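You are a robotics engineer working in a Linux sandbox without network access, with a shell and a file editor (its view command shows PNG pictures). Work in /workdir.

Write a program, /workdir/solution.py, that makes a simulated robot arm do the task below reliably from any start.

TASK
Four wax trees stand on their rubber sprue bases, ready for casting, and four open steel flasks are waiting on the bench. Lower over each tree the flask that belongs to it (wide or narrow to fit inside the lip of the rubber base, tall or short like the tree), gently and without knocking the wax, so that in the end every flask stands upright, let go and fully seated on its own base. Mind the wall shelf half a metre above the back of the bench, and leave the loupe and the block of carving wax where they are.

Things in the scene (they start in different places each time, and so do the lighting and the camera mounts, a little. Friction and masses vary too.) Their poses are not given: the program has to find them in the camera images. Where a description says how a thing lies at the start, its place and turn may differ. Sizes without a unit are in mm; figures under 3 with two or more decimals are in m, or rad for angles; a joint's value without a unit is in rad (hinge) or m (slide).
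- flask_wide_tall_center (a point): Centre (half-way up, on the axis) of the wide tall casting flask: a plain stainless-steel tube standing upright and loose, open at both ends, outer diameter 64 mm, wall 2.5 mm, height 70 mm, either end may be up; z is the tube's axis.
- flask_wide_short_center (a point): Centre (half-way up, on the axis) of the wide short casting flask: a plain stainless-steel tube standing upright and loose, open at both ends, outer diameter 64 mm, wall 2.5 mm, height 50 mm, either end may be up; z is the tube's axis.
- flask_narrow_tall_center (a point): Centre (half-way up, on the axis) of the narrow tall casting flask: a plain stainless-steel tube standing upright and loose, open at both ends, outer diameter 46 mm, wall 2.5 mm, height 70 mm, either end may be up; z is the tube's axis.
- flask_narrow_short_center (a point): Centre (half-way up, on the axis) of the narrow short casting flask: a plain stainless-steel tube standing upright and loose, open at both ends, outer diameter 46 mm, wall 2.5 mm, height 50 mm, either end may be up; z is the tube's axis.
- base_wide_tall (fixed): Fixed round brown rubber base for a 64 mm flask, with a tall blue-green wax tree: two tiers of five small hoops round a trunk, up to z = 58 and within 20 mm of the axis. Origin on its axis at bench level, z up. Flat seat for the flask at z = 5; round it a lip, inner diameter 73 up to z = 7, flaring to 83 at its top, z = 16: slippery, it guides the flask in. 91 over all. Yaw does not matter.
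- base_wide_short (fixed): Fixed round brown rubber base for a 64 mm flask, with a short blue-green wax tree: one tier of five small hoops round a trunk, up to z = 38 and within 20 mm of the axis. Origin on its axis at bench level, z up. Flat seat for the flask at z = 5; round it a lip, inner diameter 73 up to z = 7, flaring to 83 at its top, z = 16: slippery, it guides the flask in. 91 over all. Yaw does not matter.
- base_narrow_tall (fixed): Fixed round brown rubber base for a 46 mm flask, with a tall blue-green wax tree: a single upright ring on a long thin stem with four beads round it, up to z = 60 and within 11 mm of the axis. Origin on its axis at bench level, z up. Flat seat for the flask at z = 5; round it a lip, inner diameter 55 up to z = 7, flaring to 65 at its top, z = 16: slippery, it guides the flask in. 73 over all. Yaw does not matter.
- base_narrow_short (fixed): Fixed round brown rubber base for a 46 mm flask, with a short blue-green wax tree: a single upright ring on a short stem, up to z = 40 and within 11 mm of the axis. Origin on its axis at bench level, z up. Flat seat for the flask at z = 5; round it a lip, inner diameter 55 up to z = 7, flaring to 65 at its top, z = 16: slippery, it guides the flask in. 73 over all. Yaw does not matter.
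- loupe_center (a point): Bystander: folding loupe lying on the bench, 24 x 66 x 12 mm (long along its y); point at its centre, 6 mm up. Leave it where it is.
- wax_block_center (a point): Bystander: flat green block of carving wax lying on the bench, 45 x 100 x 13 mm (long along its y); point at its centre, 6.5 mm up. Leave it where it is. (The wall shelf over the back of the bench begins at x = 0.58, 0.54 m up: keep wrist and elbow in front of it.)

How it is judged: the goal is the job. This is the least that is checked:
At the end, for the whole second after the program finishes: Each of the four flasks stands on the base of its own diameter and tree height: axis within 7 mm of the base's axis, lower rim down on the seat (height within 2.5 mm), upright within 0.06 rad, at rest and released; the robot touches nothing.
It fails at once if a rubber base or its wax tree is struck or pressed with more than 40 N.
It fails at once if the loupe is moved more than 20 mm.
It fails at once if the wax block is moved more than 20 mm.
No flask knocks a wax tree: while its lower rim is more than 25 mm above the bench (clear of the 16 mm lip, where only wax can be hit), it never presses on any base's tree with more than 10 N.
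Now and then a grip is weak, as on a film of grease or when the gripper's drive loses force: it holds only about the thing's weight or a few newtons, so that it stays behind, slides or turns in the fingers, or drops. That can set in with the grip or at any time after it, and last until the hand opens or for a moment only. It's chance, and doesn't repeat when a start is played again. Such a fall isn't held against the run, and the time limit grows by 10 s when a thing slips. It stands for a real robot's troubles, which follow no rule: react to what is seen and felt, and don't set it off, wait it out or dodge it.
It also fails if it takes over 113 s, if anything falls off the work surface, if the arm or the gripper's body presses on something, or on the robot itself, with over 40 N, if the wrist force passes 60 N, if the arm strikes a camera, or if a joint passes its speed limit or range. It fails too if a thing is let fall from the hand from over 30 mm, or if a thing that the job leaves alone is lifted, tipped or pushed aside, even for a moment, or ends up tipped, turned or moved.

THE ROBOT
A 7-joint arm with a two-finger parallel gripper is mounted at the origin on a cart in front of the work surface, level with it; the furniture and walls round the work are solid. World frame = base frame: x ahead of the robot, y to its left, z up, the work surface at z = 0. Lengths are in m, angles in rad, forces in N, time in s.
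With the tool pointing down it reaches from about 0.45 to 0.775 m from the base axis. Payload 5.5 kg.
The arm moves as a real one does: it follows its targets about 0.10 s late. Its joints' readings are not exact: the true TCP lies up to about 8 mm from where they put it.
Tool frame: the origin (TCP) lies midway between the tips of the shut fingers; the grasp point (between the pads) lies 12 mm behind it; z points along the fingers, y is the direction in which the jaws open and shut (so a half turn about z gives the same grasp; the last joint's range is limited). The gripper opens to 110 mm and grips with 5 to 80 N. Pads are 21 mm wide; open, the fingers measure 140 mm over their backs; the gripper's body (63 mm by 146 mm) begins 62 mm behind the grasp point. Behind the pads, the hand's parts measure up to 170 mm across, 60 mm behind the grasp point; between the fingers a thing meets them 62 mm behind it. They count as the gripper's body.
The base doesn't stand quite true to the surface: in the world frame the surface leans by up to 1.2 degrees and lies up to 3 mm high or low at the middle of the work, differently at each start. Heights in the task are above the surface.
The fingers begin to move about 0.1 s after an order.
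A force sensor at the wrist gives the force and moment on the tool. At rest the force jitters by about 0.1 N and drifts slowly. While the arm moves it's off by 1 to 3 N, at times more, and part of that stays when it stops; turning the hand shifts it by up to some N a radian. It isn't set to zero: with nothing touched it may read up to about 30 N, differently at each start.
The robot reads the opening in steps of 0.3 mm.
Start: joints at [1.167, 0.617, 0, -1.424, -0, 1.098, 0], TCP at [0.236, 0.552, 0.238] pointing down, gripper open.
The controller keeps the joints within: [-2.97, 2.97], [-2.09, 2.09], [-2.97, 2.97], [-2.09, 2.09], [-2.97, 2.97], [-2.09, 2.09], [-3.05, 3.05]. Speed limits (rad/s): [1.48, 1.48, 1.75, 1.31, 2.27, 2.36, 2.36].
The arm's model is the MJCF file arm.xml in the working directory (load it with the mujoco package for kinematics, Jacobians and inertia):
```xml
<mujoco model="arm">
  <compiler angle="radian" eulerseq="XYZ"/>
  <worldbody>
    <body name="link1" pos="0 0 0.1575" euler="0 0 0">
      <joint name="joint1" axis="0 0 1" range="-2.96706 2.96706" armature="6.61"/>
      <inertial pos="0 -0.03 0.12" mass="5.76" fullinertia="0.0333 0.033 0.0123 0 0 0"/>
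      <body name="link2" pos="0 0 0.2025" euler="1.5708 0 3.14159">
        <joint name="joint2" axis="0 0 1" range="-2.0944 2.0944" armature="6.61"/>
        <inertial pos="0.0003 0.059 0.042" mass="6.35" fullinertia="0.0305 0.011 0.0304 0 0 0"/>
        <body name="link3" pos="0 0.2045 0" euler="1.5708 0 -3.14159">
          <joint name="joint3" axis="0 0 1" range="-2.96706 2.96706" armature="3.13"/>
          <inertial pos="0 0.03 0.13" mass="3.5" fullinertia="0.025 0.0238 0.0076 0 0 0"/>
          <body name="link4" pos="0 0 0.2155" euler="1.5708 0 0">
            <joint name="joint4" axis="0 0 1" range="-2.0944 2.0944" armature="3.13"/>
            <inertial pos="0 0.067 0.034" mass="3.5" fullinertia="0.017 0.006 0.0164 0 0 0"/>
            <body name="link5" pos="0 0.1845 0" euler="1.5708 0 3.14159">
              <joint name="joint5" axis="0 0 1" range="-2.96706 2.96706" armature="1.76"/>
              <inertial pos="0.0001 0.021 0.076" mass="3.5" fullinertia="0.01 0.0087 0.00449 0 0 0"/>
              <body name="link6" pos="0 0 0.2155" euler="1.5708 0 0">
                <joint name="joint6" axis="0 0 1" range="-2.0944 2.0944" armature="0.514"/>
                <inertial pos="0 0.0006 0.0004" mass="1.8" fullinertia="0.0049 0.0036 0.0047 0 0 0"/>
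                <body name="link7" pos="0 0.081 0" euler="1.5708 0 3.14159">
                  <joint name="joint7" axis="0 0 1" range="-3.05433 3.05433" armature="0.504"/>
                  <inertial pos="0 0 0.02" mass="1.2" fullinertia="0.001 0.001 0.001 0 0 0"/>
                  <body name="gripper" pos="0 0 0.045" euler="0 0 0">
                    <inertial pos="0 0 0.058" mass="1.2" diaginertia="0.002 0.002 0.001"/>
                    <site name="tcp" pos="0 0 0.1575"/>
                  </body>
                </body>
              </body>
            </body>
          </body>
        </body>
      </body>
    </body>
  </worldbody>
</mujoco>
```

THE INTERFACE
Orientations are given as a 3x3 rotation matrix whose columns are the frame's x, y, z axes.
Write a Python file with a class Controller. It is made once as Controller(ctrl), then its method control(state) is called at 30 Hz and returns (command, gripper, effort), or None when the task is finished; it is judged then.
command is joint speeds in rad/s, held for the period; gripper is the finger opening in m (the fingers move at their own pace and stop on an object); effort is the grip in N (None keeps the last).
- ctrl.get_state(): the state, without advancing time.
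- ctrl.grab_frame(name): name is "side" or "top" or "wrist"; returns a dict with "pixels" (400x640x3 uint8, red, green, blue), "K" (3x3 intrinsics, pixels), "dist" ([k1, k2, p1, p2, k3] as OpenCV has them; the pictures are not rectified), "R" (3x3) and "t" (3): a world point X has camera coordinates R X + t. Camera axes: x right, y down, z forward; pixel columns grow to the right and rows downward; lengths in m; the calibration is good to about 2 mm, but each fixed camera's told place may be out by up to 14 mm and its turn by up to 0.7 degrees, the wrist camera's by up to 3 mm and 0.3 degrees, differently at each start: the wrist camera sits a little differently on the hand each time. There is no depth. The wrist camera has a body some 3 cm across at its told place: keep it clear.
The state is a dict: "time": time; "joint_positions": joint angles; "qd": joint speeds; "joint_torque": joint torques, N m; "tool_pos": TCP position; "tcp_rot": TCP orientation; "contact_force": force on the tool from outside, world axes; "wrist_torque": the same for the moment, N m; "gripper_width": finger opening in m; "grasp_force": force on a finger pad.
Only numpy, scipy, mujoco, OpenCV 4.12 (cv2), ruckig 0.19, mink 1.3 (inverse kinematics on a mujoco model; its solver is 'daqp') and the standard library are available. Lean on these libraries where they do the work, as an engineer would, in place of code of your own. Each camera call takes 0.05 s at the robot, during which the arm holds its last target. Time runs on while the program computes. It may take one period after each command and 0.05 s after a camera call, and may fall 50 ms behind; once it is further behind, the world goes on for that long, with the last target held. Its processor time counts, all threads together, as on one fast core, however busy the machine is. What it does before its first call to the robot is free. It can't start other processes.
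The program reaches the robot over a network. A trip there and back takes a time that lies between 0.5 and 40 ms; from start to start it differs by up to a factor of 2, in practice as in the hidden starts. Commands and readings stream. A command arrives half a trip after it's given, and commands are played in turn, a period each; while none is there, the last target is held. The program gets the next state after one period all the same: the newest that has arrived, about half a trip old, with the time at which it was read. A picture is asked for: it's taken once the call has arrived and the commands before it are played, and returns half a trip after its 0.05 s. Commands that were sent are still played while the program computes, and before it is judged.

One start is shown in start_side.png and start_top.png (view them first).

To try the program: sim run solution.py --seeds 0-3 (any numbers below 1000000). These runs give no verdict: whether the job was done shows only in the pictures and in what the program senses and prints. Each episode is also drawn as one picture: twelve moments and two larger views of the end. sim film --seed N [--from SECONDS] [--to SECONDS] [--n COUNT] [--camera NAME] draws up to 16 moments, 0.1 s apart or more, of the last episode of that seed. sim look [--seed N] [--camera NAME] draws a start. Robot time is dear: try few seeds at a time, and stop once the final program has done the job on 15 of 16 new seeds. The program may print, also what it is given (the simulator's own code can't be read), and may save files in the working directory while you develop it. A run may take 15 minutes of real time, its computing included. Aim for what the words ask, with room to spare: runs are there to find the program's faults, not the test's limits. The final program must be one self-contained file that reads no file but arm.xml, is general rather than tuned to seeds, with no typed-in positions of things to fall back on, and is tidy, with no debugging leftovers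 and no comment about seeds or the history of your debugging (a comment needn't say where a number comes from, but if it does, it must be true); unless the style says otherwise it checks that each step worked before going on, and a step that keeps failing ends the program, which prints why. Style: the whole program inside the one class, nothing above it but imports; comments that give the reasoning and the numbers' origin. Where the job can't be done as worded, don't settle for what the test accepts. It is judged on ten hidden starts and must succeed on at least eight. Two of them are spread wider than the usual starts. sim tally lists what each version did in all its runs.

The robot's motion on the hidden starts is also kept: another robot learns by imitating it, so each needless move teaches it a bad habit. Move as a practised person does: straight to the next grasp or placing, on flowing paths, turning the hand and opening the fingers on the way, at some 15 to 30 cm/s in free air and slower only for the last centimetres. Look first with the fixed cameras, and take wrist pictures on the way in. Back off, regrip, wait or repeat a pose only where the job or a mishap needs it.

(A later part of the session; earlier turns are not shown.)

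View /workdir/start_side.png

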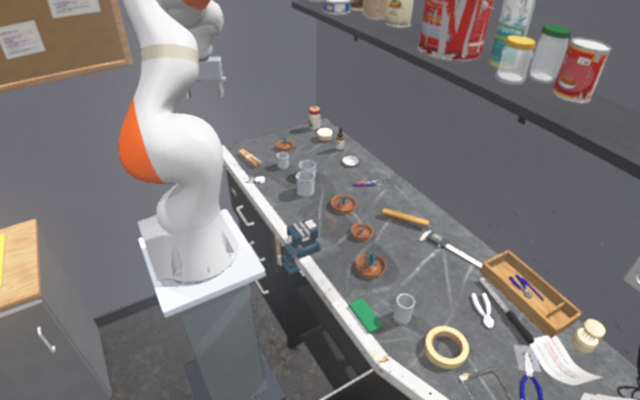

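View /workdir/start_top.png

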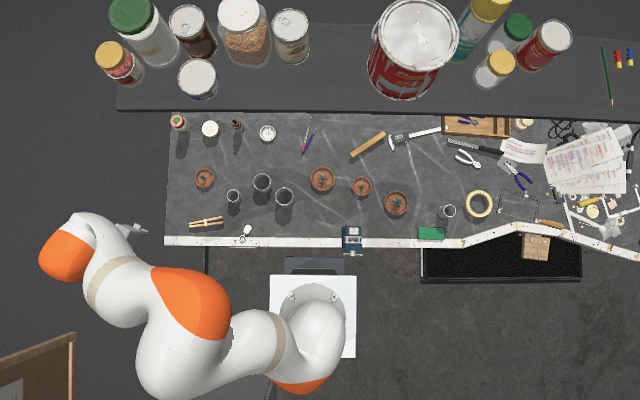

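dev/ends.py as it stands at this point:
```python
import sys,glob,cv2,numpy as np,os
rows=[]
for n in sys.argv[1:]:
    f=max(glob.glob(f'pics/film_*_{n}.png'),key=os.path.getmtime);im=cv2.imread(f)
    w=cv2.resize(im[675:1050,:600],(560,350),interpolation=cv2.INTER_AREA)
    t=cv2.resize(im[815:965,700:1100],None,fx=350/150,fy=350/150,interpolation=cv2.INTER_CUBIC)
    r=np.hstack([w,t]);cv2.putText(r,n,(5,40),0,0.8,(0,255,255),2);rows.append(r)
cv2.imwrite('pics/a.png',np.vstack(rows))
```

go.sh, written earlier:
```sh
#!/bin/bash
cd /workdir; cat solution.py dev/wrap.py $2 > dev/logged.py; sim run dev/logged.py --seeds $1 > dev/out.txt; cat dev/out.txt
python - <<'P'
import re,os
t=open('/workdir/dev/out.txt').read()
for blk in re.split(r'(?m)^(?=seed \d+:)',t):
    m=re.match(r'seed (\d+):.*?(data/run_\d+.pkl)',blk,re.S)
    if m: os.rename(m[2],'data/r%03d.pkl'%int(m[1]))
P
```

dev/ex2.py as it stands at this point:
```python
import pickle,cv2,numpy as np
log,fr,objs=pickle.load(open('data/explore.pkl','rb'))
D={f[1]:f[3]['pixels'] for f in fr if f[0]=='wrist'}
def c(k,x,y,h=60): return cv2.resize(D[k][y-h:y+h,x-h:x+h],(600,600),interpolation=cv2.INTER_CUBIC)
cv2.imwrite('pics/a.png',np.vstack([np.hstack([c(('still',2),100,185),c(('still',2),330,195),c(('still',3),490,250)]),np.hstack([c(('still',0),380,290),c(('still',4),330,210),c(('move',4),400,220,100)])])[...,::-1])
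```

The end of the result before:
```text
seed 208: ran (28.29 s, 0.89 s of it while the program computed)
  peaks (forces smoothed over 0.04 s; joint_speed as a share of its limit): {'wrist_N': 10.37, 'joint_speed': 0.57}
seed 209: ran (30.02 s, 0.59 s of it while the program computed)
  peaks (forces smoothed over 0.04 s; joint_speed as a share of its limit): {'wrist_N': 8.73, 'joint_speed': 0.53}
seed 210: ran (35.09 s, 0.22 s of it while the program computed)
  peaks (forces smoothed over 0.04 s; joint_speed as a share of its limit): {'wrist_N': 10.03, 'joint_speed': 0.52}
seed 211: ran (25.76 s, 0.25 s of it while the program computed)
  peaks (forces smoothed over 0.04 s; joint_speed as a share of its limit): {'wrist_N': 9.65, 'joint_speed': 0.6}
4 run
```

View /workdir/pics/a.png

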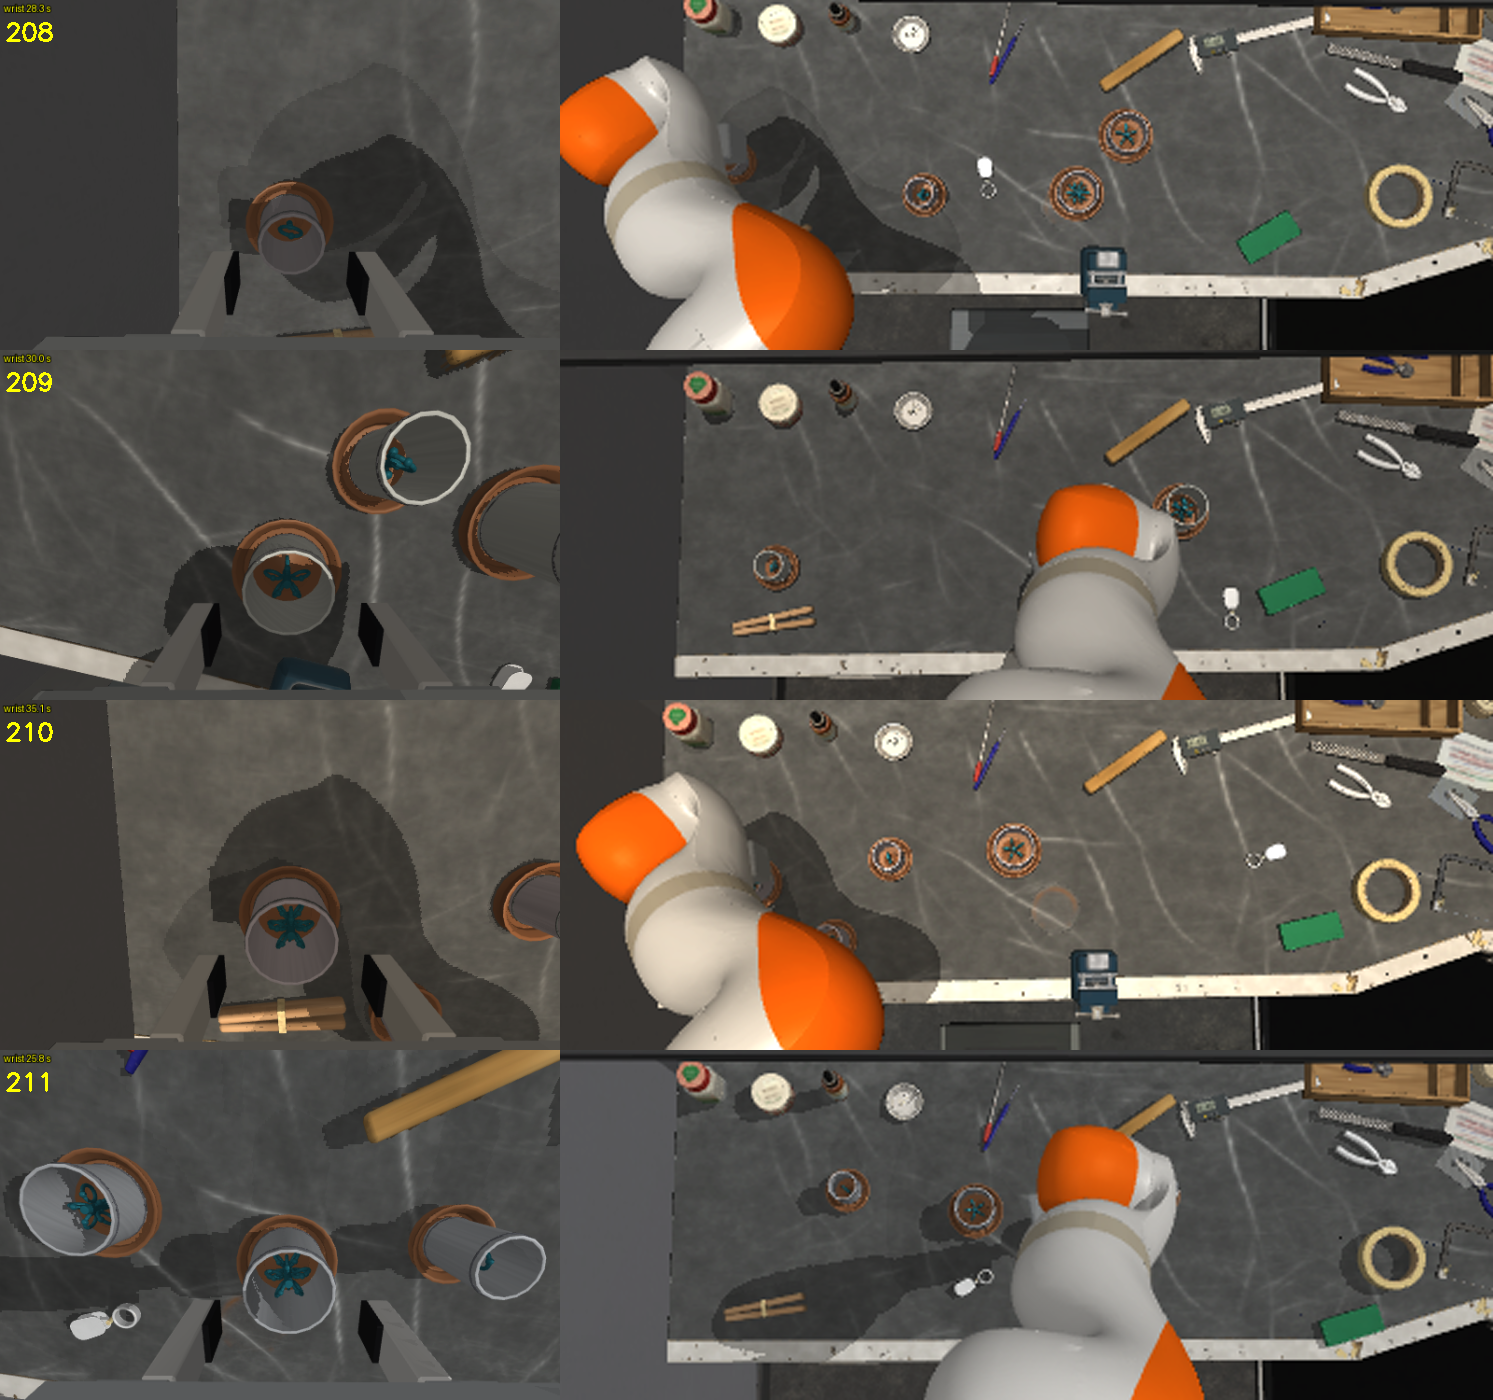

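```bash
cd /workdir && sim film --seed 210 --camera wrist --n 16; sim film --seed 208 --camera wrist --n 16; sim tally | tail -2
```

```text
picture: /workdir/pics/part_1_210.png
picture: /workdir/pics/part_2_208.png
version 16, dev/logged.py: 6 runs, on seeds 40-45; peak wrist force 10 N, highest fall 0 mm, largest shift of a thing to be left alone 0 mm
version 17, solution.py as it stands: 12 runs, on seeds 200-211; peak wrist force 10 N, highest fall 0 mm, largest shift of a thing to be left alone 0 mm
```

View /workdir/pics/part_1_210.png

View /workdir/pics/part_2_208.png

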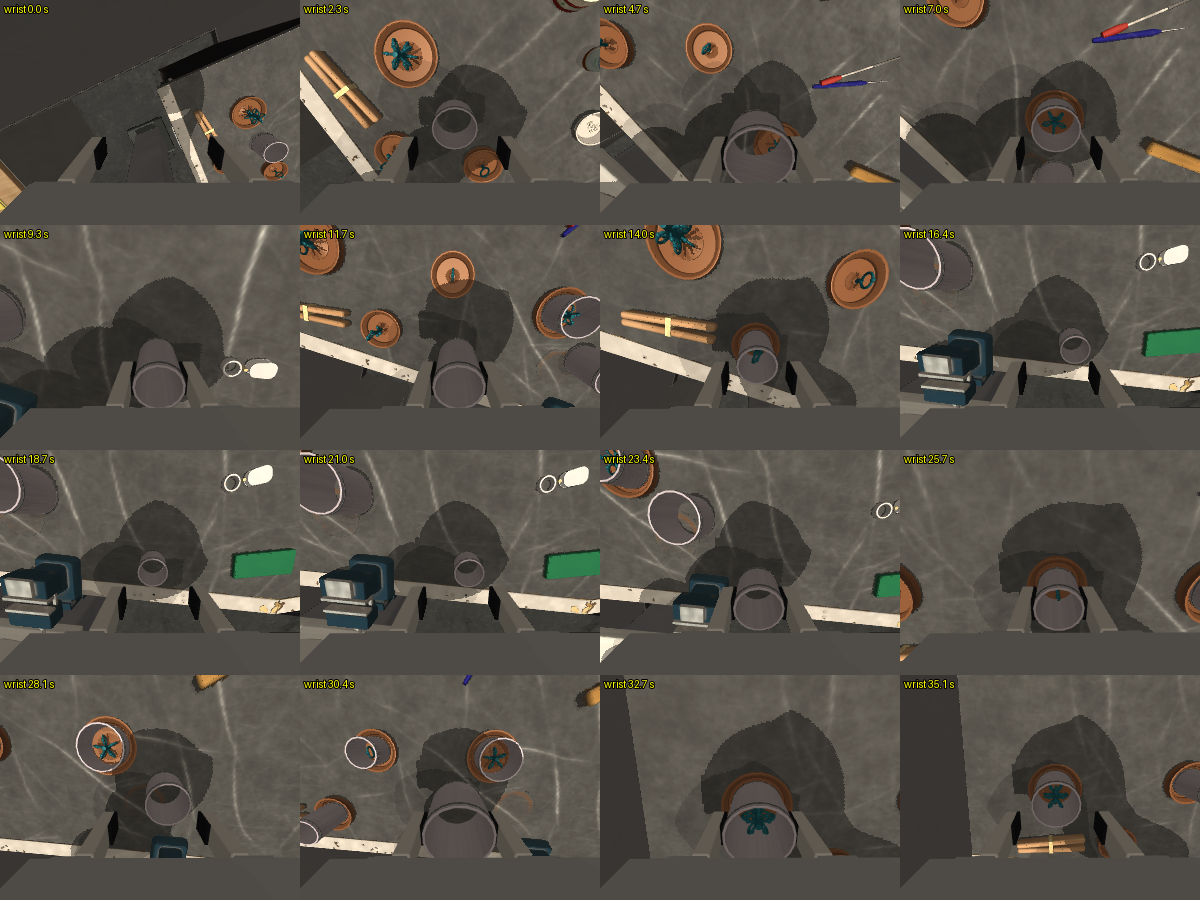

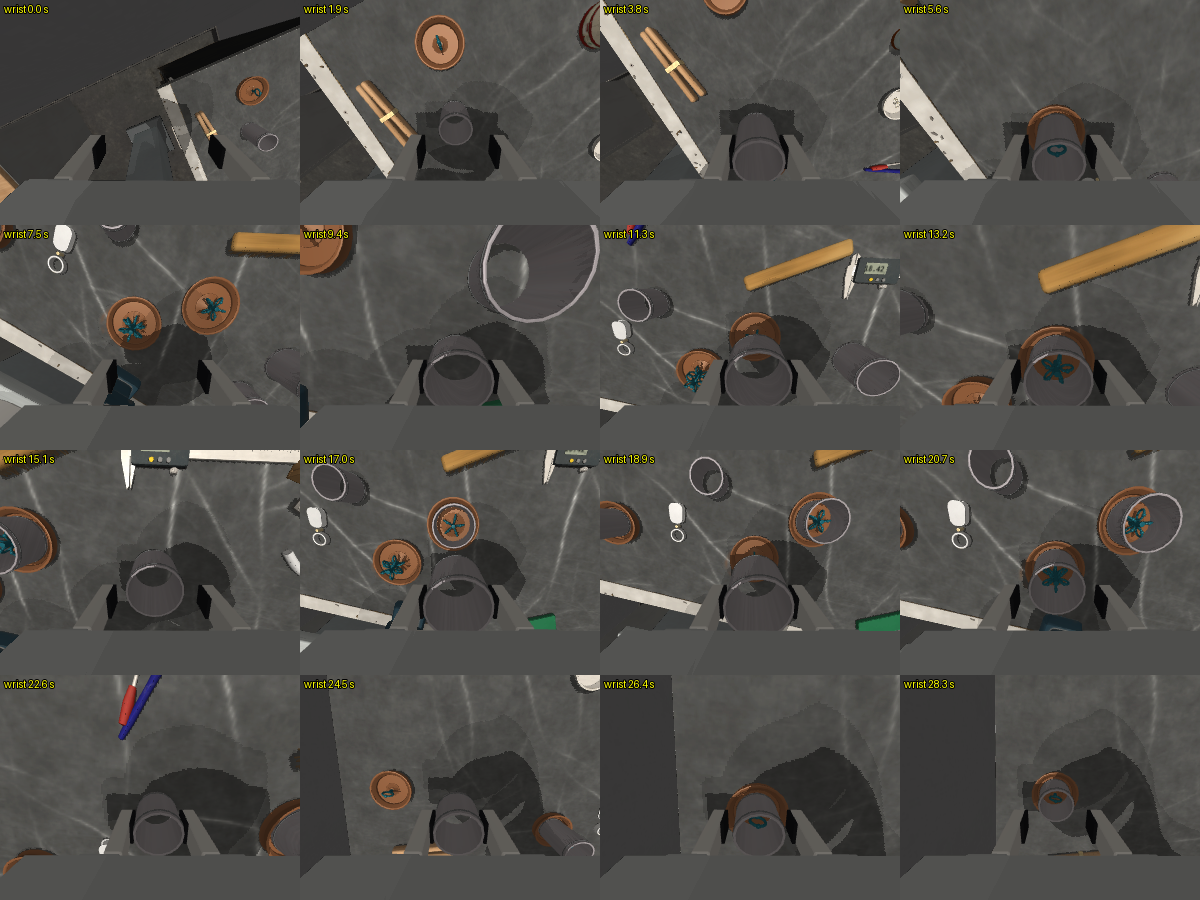

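```bash
cd /workdir && sim film --seed 210 --camera wrist --from 16.5 --to 23 --n 16; sim film --seed 208 --camera wrist --from 9.2 --to 13.7 --n 16
```

```text
picture: /workdir/pics/part_3_210.png
picture: /workdir/pics/part_4_208.png
```

View /workdir/pics/part_3_210.png

View /workdir/pics/part_4_208.png

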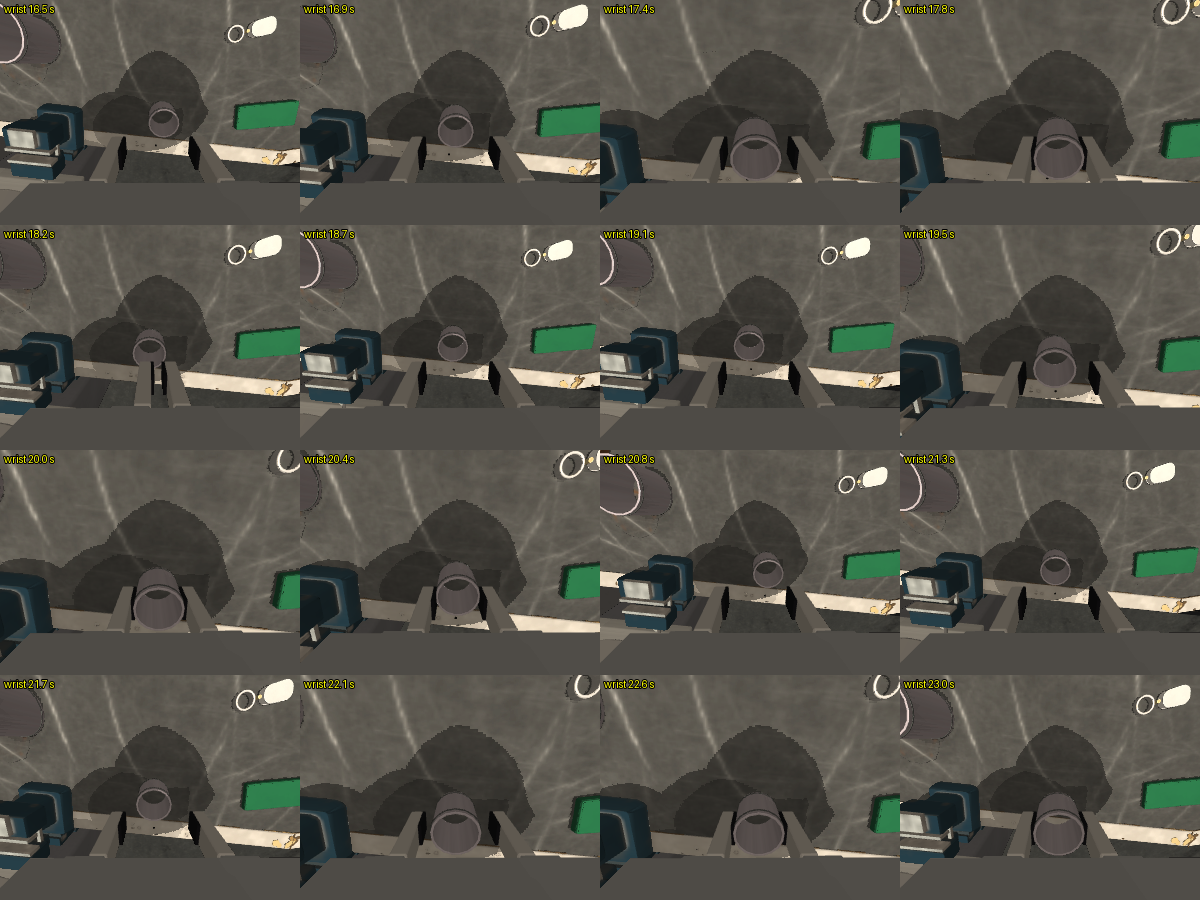

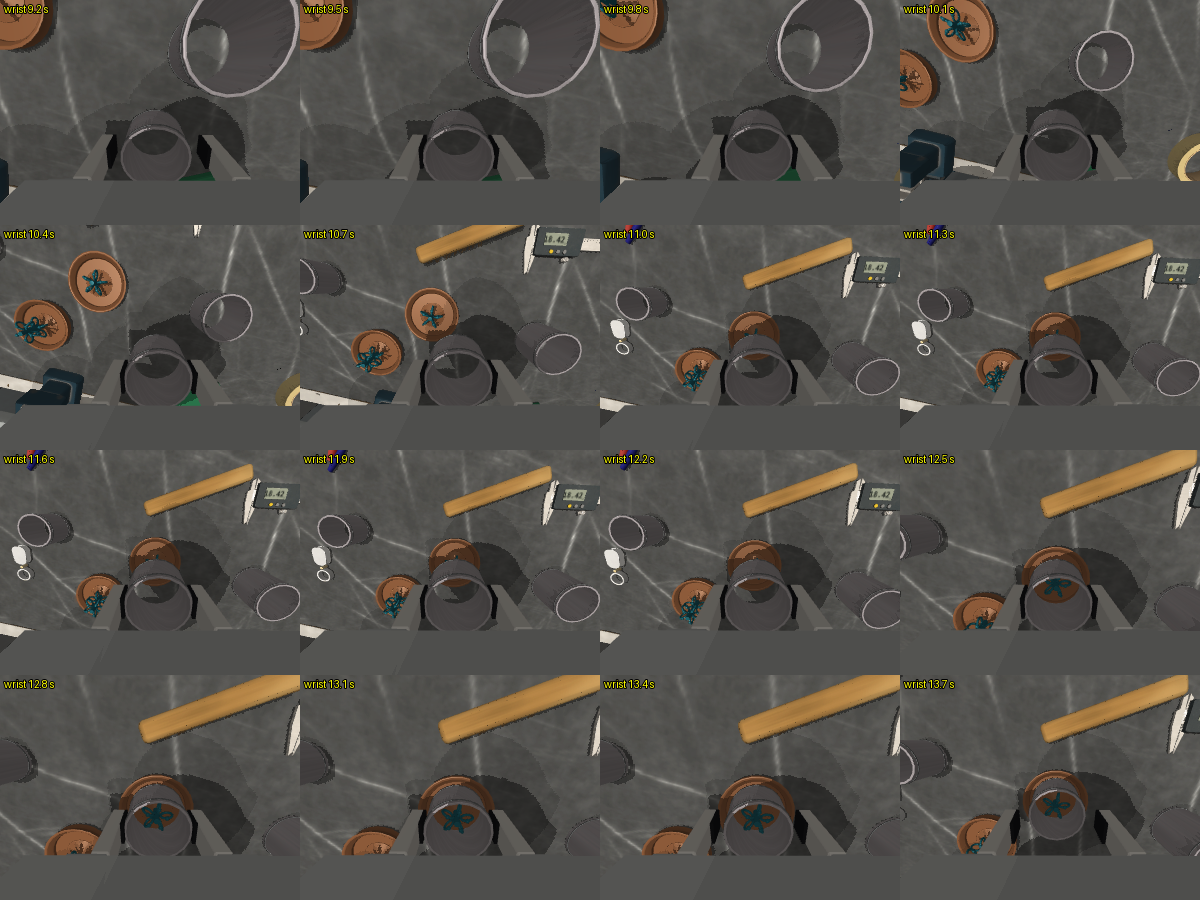

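```bash
cd /workdir && cat dev/wrap.py; cat dev/notes.py; dev/go.sh 208 | grep -v drawn; python dev/notes.py 208
```

```text

_Base=Controller
class Controller(_Base):
    def __init__(s,ctrl):
        s.log=[];s.frames=[];s.notes=[];s.gap=9;s.stalls=0;s.vmax=np.zeros(7)
        outer=s
        class Spy:
            def get_state(_): return ctrl.get_state()
            def grab_frame(_,n):
                f=ctrl.grab_frame(n);outer.frames.append((n,len(outer.log),f));return f
        np.set_printoptions(precision=1,suppress=True,linewidth=200)
        super().__init__(Spy())
    def __setattr__(s,k,v):
        if k=='dbg': s.say(*['%.3f'%a if isinstance(a,float) else a for a in v])
        else: object.__setattr__(s,k,v)
    def say(s,*a): s.notes.append('%6.2f f%d '%(s.state['time'],len(s.frames)-1)+' '.join(map(str,a)))
    def _measure(s,view,thing,guess,reach,share,**k):
        r=super()._measure(view,thing,guess,reach,share,**k)
        if share!=0.55: s.say('measure','base' if thing.is_base else 'flask',thing.slot,guess*1000,None if r is None else (r-guess)*1000)
        return r
    def _pick(s,f):
        s.say('PICK',s._name(f),f.tries,np.array([b.tallness for b in s.bases]),np.array([s.mean[k.slot+2] for k in s.flasks])*1000)
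        if f.tries>1: print('%.1f retry'%s.state['time'],s._name(f))
        yield from super()._pick(f)
    def _search(s,f):
        r=yield from super()._search(f);print('%.1f search'%s.state['time'],r[0]*1000,r[1]*100);return r
    def _find_in_hand(s,v):
        a=s.held.rim;super()._find_in_hand(v);print('%.1f in hand'%s.state['time'],a*1000,s.held.rim*1000,'%.3f'%s.held.tilt)
    def _plan_grasp(s,f,rim,axis):
        g=super()._plan_grasp(f,rim,axis);c=s._crowding(f,g.tcp[None],s._turn(g.yaw,g.pitch)[None])[0]
        s.say('grasp',g.tcp*1000,'yaw %.2f pitch %.2f tilt %.2f crowd %.1f'%(g.yaw,g.pitch,g.tilt,c));return g
    def _plan_spot(s,*a):
        r=super()._plan_spot(*a);s.say('spot',r[0]*1000,r[2:]);return r
    def _held_rim(s,*a):
        r=super()._held_rim(*a);s.say('in_hand',r[0]*1000,'%.3f %.2f'%r[1:]);return r
    def _polish(s,*a,**k):
        r=super()._polish(*a,**k);s.say('polish',r[0][0,:3]*1000,r[0][0,3:]*100,'%.2f'%r[1]);return r
    def _lower(s,z,*a):
        r=yield from super()._lower(z,*a);s.say('lowered',r,'tcp-goal %.1f'%(1000*(s.state['tool_pos'][2]-z)))
        if not r: print('%.1f caught'%s.state['time'])
        return r
    def control(s,st):
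        import pickle,traceback
        try: r=super().control(st)
        except Exception: print(traceback.format_exc());r=None
        s.log.append((st,[*s.across.inp.current_position,s._height()],s.opening))
        e,w=(s.arm.data.body(n).xpos[::2] for n in ('link4','link6'));a,b=w-e,s.SHELF-e
        s.gap=min(s.gap,np.linalg.norm(b-np.clip(a@b/(a@a),0,1)*a));s.stalls+=s.stalled>0
        if r is not None: s.vmax=np.maximum(s.vmax,abs(r[0])/[1.48,1.48,1.75,1.31,2.27,2.36,2.36])
        if r is None or st['time']>110 and len(s.log)%30==0:
            name='data/run_%d.pkl'%(int(abs(s.frames[0][2]['t'][1])*1e7)%1000000)
            pickle.dump((s.log,s.frames,s.notes),open(name,'wb'));print(name,[int(f.seated) for f in s.flasks],[f.tries for f in s.flasks],'shelf %.0f stalls %d'%(1000*s.gap,s.stalls),np.int32(100*s.vmax))
        return r
import pickle,sys
for a in sys.argv[1:]:
    print('==',a);print('\n'.join(n for n in pickle.load(open('data/r%03d.pkl'%int(a),'rb'))[2]))
seed 208: ran (25.94 s, 0.21 s of it while the program computed)
  peaks (forces smoothed over 0.04 s; joint_speed as a share of its limit): {'wrist_N': 10.36, 'joint_speed': 0.57}
  printed:
    data/run_101849.pkl [1, 1, 1, 1] [1, 1, 1, 1] shelf 132 stalls 0 [43 33  0 58  0 19 32]
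1 run
== 208
  0.00 f2 PICK narrow tall 1 [ 3.6  1.6 -6.4  0. ] [69.5 50.4 69.8 50.1]
  1.82 f3 measure flask 33 [447.5 359.8  75.8] [-1.1 -0.4  1.7]
  1.82 f3 grasp [446.4 359.4  45.4] yaw 4.31 pitch 0.00 tilt 0.00 crowd 0.1
  2.72 f4 measure flask 33 [446.4 359.3  77.4] [ 1.3 -1.7 -0.1]
  2.72 f4 in_hand [  0.6  -1.9 -32.5] -0.024 0.79
  4.24 f5 in_hand [  0.6  -1.8 -32.4] -0.022 0.72
  4.24 f5 measure base 24 [421.4 156.2  17.9] [ 0.4 -1.2 -0.7]
  5.31 f5 lowered True tcp-goal 1.9
  5.51 f6 measure flask 33 [421.8 154.9  77.8] [-0.1  0.1  2.2]
  5.51 f6 PICK wide short 1 [ 3.6  1.6 -6.4  0. ] [69.5 50.4 70.  50.1]
  8.28 f7 measure flask 30 [ 428.4 -348.4   50.8] [-0.1 -2.5  0.9]
  8.28 f7 grasp [ 428.4 -350.9   24.7] yaw 3.44 pitch 0.00 tilt 0.00 crowd 0.0
  9.30 f8 measure flask 30 [ 428.3 -350.9   51.7] [-0.  -1.9  0.1]
  9.30 f8 in_hand [  0.4  -1.8 -27.3] -0.009 0.74
 10.88 f10 in_hand [  0.4  -1.8 -27.3] -0.009 0.73
 10.88 f10 measure base 18 [ 521.9 -177.3   16.5] [ 0.2 -0.7 -0.6]
 11.95 f10 lowered True tcp-goal 0.9
 12.15 f11 measure flask 30 [ 522.1 -178.    56.4] [-0.1 -0.   1.4]
 12.15 f11 PICK wide tall 1 [13.4  0.3 -6.4  0. ] [70.1 50.  70.  49.6]
 13.72 f12 measure flask 27 [ 530.4 -366.7   71.2] [-0.4  0.   0.7]
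 13.72 f12 grasp [ 530.  -366.7   39.8] yaw 3.44 pitch 0.00 tilt 0.00 crowd 0.0
 14.61 f13 measure flask 27 [ 529.9 -366.7   71.8] [ 0.  -1.9  0.1]
 14.61 f13 in_hand [  0.4  -1.8 -32.3] -0.013 0.69
 16.47 f14 in_hand [  0.2  -1.7 -32.3] -0.023 0.52
 16.47 f14 measure base 15 [425.8 -98.2  17. ] [ 0.9  0.1 -0.4]
 17.52 f14 lowered True tcp-goal 0.8
 17.73 f15 measure flask 27 [426.7 -98.1  77. ] [-0.3 -0.3  1. ]
 17.73 f15 PICK narrow short 1 [13.4  0.3 -6.4  0. ] [70.  50.  70.  49.6]
 19.09 f16 measure flask 36 [531.2   3.6  52.7] [-1.  -0.4  0.2]
 19.09 f16 grasp [530.2   3.2  25.9] yaw 3.26 pitch 0.00 tilt -0.00 crowd 0.0
 20.06 f17 measure flask 36 [530.2   3.2  52.9] [-0.9 -2.2  0.3]
 20.06 f17 in_hand [  0.6  -2.  -28.1] -0.024 0.97
 22.58 f18 in_hand [  0.5  -1.9 -28.1] -0.023 0.65
 22.58 f18 measure base 21 [470.3 469.5  20.4] [-3.2 -1.   1.1]
 23.61 f18 lowered True tcp-goal 1.5
 23.81 f19 measure flask 36 [467.1 468.5  61.9] [-0.  -0.2  1.4]
```

```bash
cd /workdir && sim film --seed 209 --camera wrist --from 5 --to 5.1 --n 1 && python -c "
import cv2,glob,os
f=max(glob.glob('pics/part_*'),key=os.path.getmtime);print(f,cv2.imread(f).shape)"; time sim film --seed 209 --camera wrist --from 0 --to 7.5 --n 16
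```

```text
picture: /workdir/pics/part_5_209.png
pics/part_5_209.png (450, 1200, 3)
picture: /workdir/pics/part_6_209.png

real	0m9.222s
user	0m0.038s
sys	0m0.001s
```

```bash
cd /workdir && cat > dev/pauses.py <<'E'
import sys,subprocess,cv2,numpy as np,pickle
for seed,T in ((202,28.8),(204,28.5),(209,30.0)):
    fr=[]
    for t0 in np.arange(0,T,4.8):
        t1=t0+4.5
        if t1>T: t0,t1=T-4.5,T
        o=subprocess.run(f'sim film --seed {seed} --camera wrist --from {t0:.1f} --to {t1:.1f} --n 16',shell=True,capture_output=True,text=True).stdout
        im=cv2.imread(o.split()[-1])
        for k in range(16):
            a=im[k//4*225:k//4*225+225,k%4*300:k%4*300+300]
            if a.shape[0]==225: fr.append((t0+.3*k,a))
    pickle.dump(fr,open(f'data/film{seed}.pkl','wb'))
    d=[np.abs(a[1][20:].astype(int)-b[1][20:]).mean() for a,b in zip(fr,fr[1:])]
    print(seed,[('%.1f'%fr[i][0],round(x,1)) for i,x in enumerate(d) if x<2.5])
E
python dev/pauses.py
```

```text
202 [('0.0', np.float64(0.0)), ('0.3', np.float64(0.3)), ('2.7', np.float64(2.0)), ('7.8', np.float64(1.4)), ('14.4', np.float64(0.1)), ('18.3', np.float64(1.3)), ('20.4', np.float64(2.4)), ('20.7', np.float64(2.4)), ('26.4', np.float64(1.9)), ('26.7', np.float64(1.5)), ('27.6', np.float64(0.4)), ('27.9', np.float64(0.0)), ('28.2', np.float64(0.0))]
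204 [('0.0', np.float64(0.0)), ('0.3', np.float64(0.2)), ('3.0', np.float64(1.3)), ('13.2', np.float64(0.0)), ('13.5', np.float64(2.4)), ('15.0', np.float64(2.3)), ('17.4', np.float64(1.0)), ('19.8', np.float64(1.7)), ('22.5', np.float64(1.4)), ('26.1', np.float64(2.4)), ('26.4', np.float64(1.9)), ('27.3', np.float64(1.1)), ('27.6', np.float64(0.0)), ('27.9', np.float64(0.0)), ('28.2', np.float64(0.0))]
209 [('0.0', np.float64(0.0)), ('0.3', np.float64(0.1)), ('3.3', np.float64(2.5)), ('5.7', np.float64(2.1)), ('8.4', np.float64(0.1)), ('8.7', np.float64(1.3)), ('9.0', np.float64(2.0)), ('22.2', np.float64(1.4)), ('24.6', np.float64(0.9)), ('27.9', np.float64(2.2)), ('27.9', np.float64(2.2)), ('28.8', np.float64(0.5)), ('29.1', np.float64(0.0)), ('29.4', np.float64(0.0)), ('29.7', np.float64(0.0))]
```

```bash
cd /workdir && python - <<'E'
import pickle,cv2,numpy as np
rows=[]
for seed,ts in ((202,(12.0,12.6,13.2,13.8,14.4,15.0)),(204,(10.2,11.1,12.0,12.6,13.2,13.8)),(209,(5.7,6.3,6.9,7.8,8.4,9.0))):
    fr=pickle.load(open(f'data/film{seed}.pkl','rb'))
    r=[]
    for t in ts:
        a=min(fr,key=lambda f:abs(f[0]-t))[1]
        a=cv2.resize(a[80:200,100:220],None,fx=2,fy=2,interpolation=cv2.INTER_CUBIC);cv2.putText(a,f'{seed} {t}',(3,15),0,.5,(0,255,255));r.append(cv2.convertScaleAbs(a,alpha=1.6))
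    rows.append(np.hstack(r))
cv2.imwrite('pics/a.png',np.vstack(rows))
E
```

View /workdir/pics/a.png

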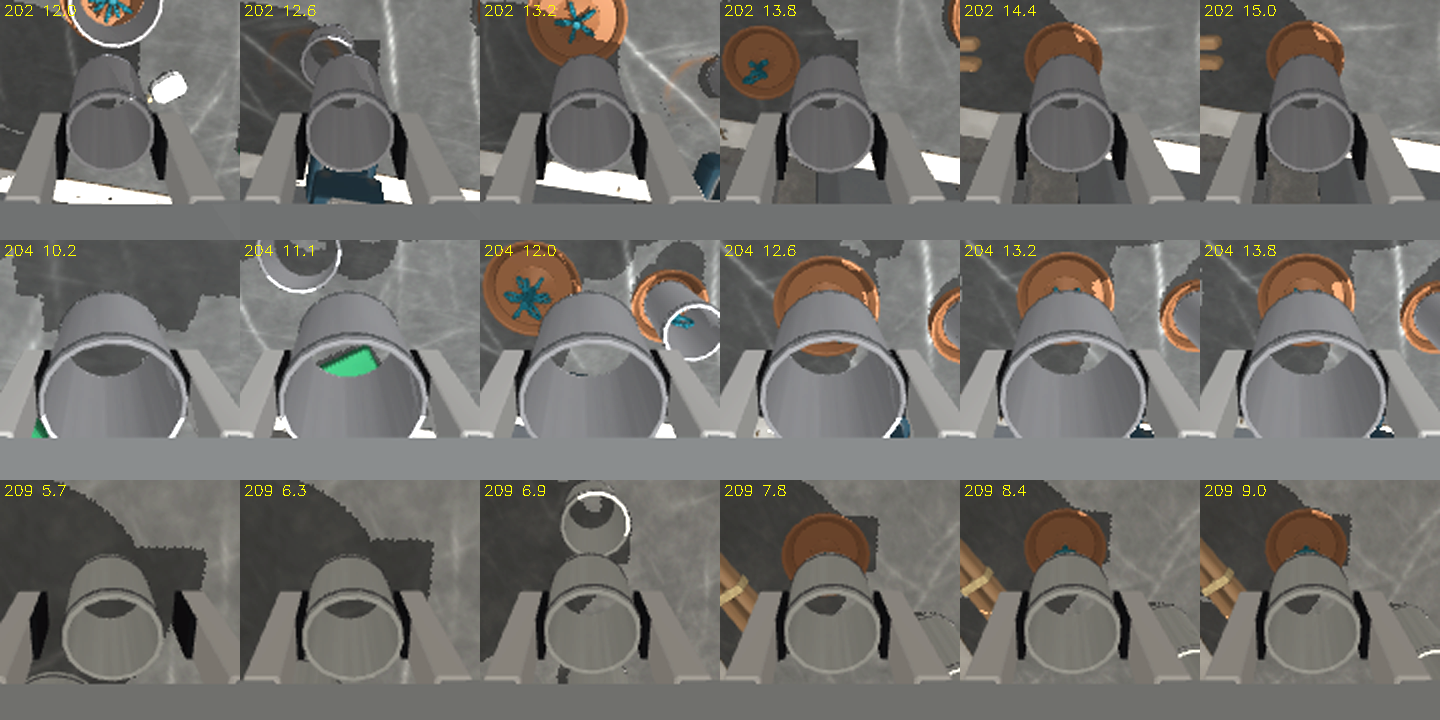

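```bash
cd /workdir && md5sum solution.py && sim run solution.py --seeds 212-215 | grep -v drawn && python dev/ends.py 212 213 214 215; sim tally | tail -3
```

View /workdir/pics/a.png

```text
34d7e19c175b218f9c4b1c73ba8796bc  solution.py
seed 212: ran (35.49 s, 2.43 s of it while the program computed)
  peaks (forces smoothed over 0.04 s; joint_speed as a share of its limit): {'wrist_N': 10.21, 'joint_speed': 0.52}
seed 213: ran (24.7 s, 0.22 s of it while the program computed)
  peaks (forces smoothed over 0.04 s; joint_speed as a share of its limit): {'wrist_N': 10.04, 'joint_speed': 0.67}
seed 214: ran (27.37 s, 0.23 s of it while the program computed)
  peaks (forces smoothed over 0.04 s; joint_speed as a share of its limit): {'wrist_N': 9.92, 'joint_speed': 0.62}
seed 215: ran (29.51 s, 0.23 s of it while the program computed)
  peaks (forces smoothed over 0.04 s; joint_speed as a share of its limit): {'wrist_N': 9.78, 'joint_speed': 0.58}
4 run
version 16, dev/logged.py: 6 runs, on seeds 40-45; peak wrist force 10 N, highest fall 0 mm, largest shift of a thing to be left alone 0 mm
version 17, solution.py as it stands: 16 runs, on seeds 200-215; peak wrist force 10 N, highest fall 0 mm, largest shift of a thing to be left alone 0 mm
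version 18, dev/logged.py: 1 runs, on seeds 208; peak wrist force 10 N, highest fall 0 mm, largest shift of a thing to be left alone 0 mm
```

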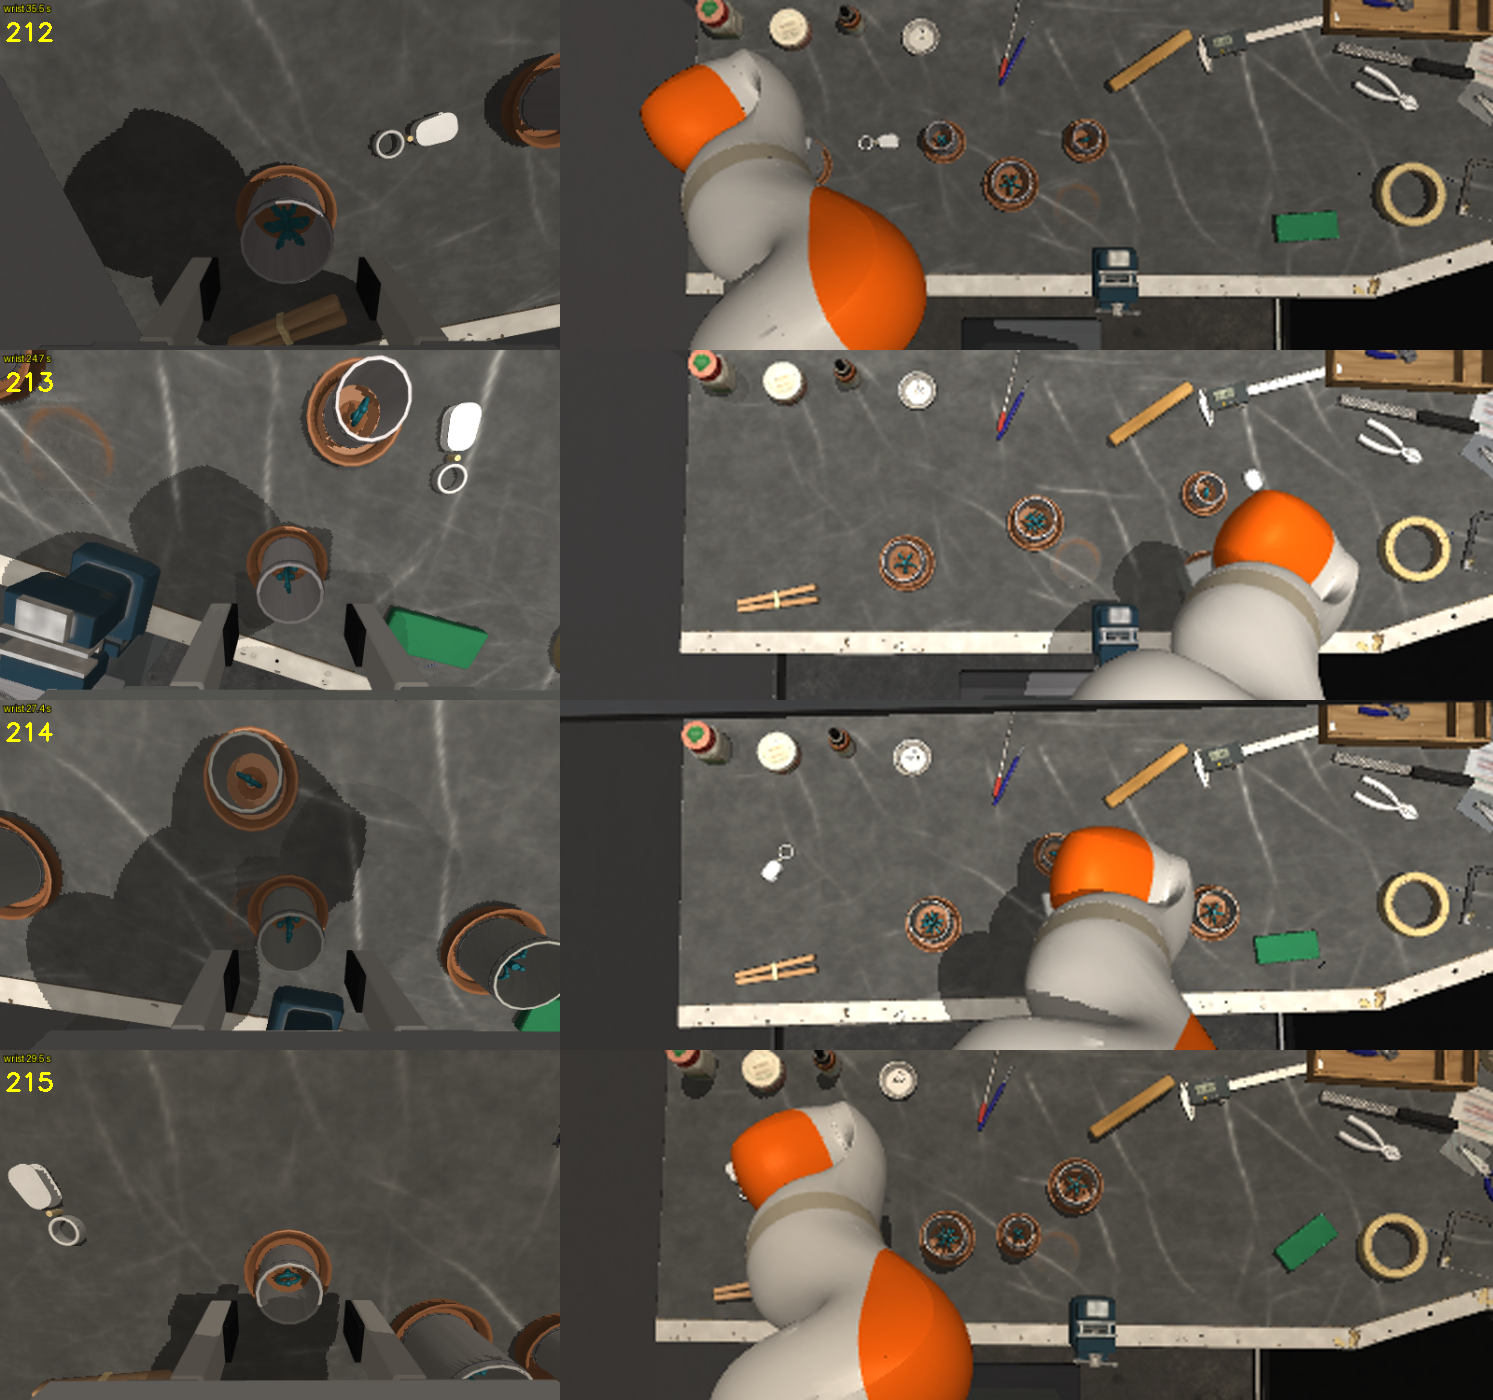

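```bash
cd /workdir && sim film --seed 212 --camera wrist --from 0 --to 17 --n 16; sim film --seed 212 --camera wrist --from 18 --to 35 --n 16
```

```text
picture: /workdir/pics/part_26_212.png
picture: /workdir/pics/part_27_212.png
```

View /workdir/pics/part_26_212.png

View /workdir/pics/part_27_212.png

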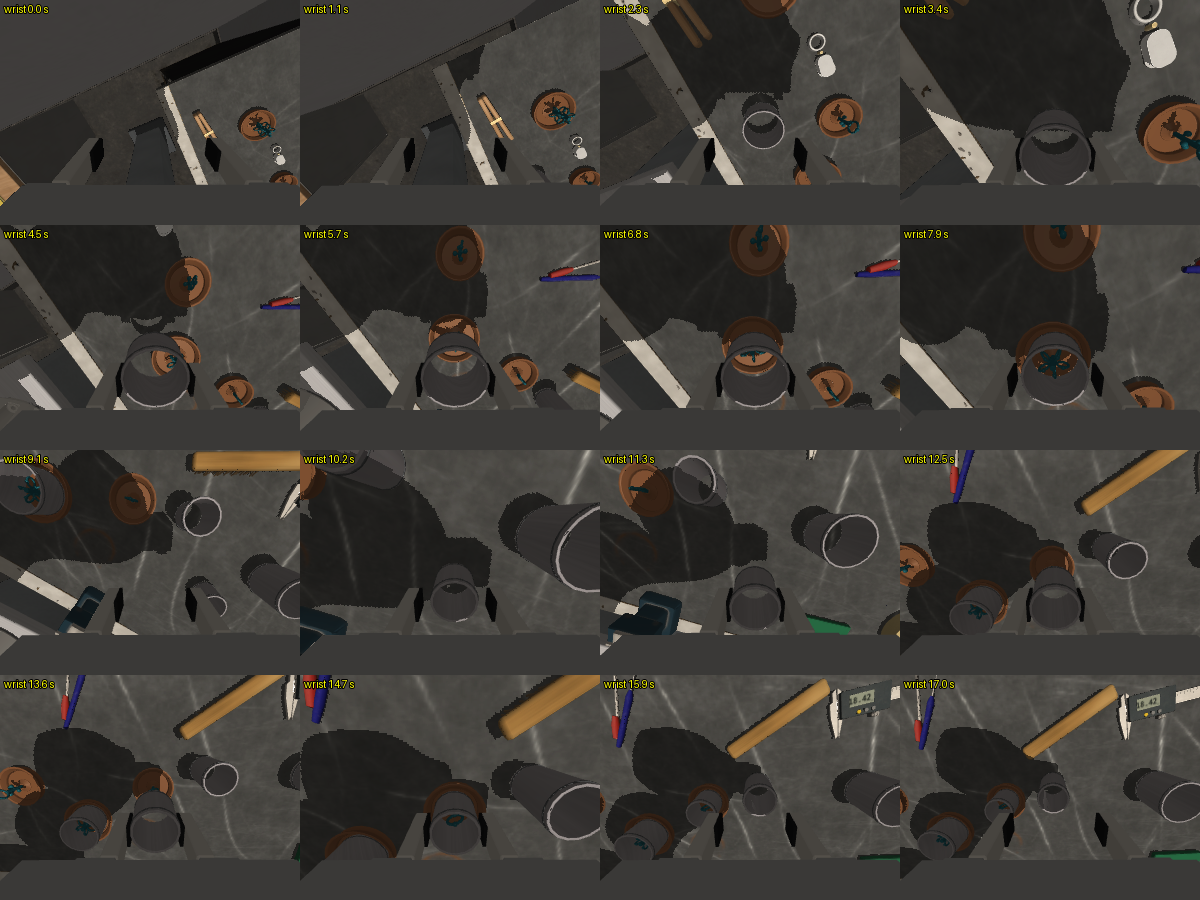

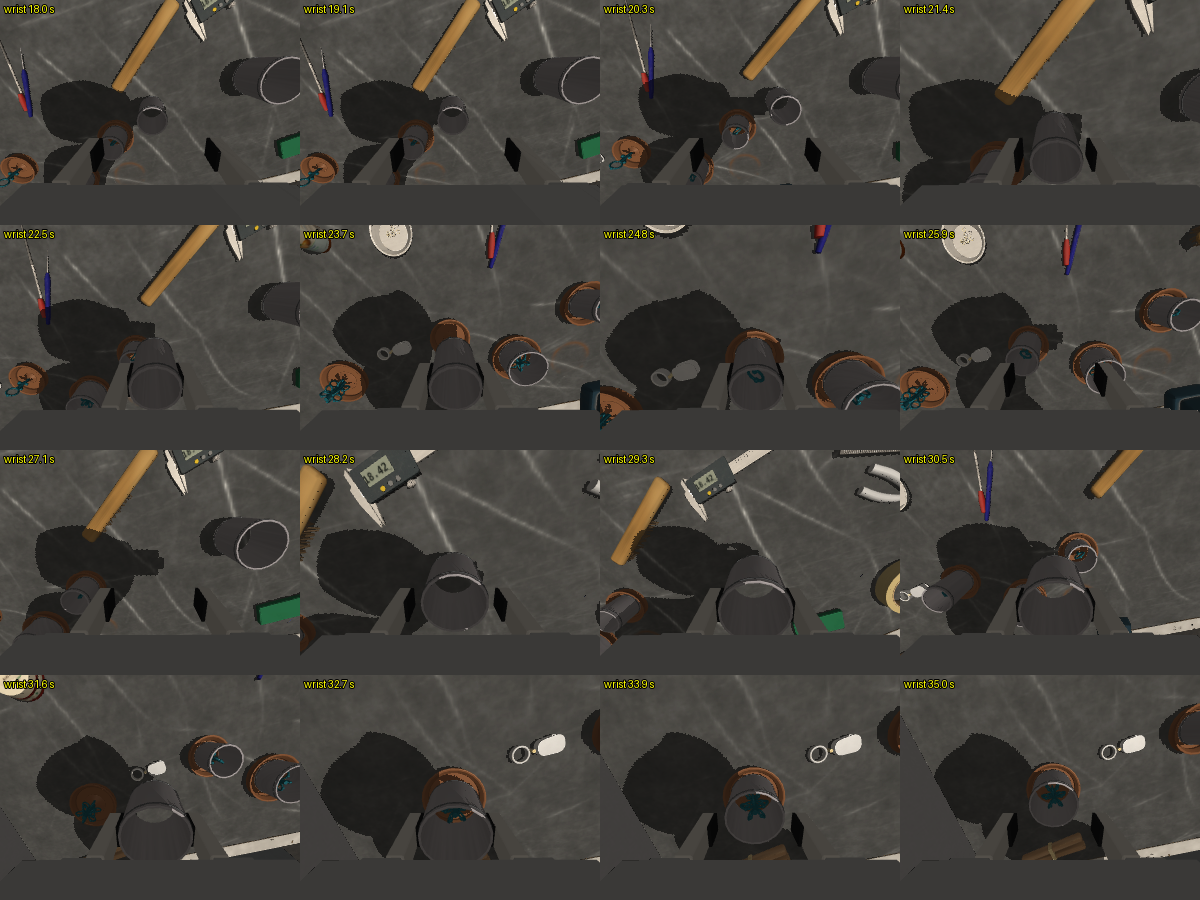

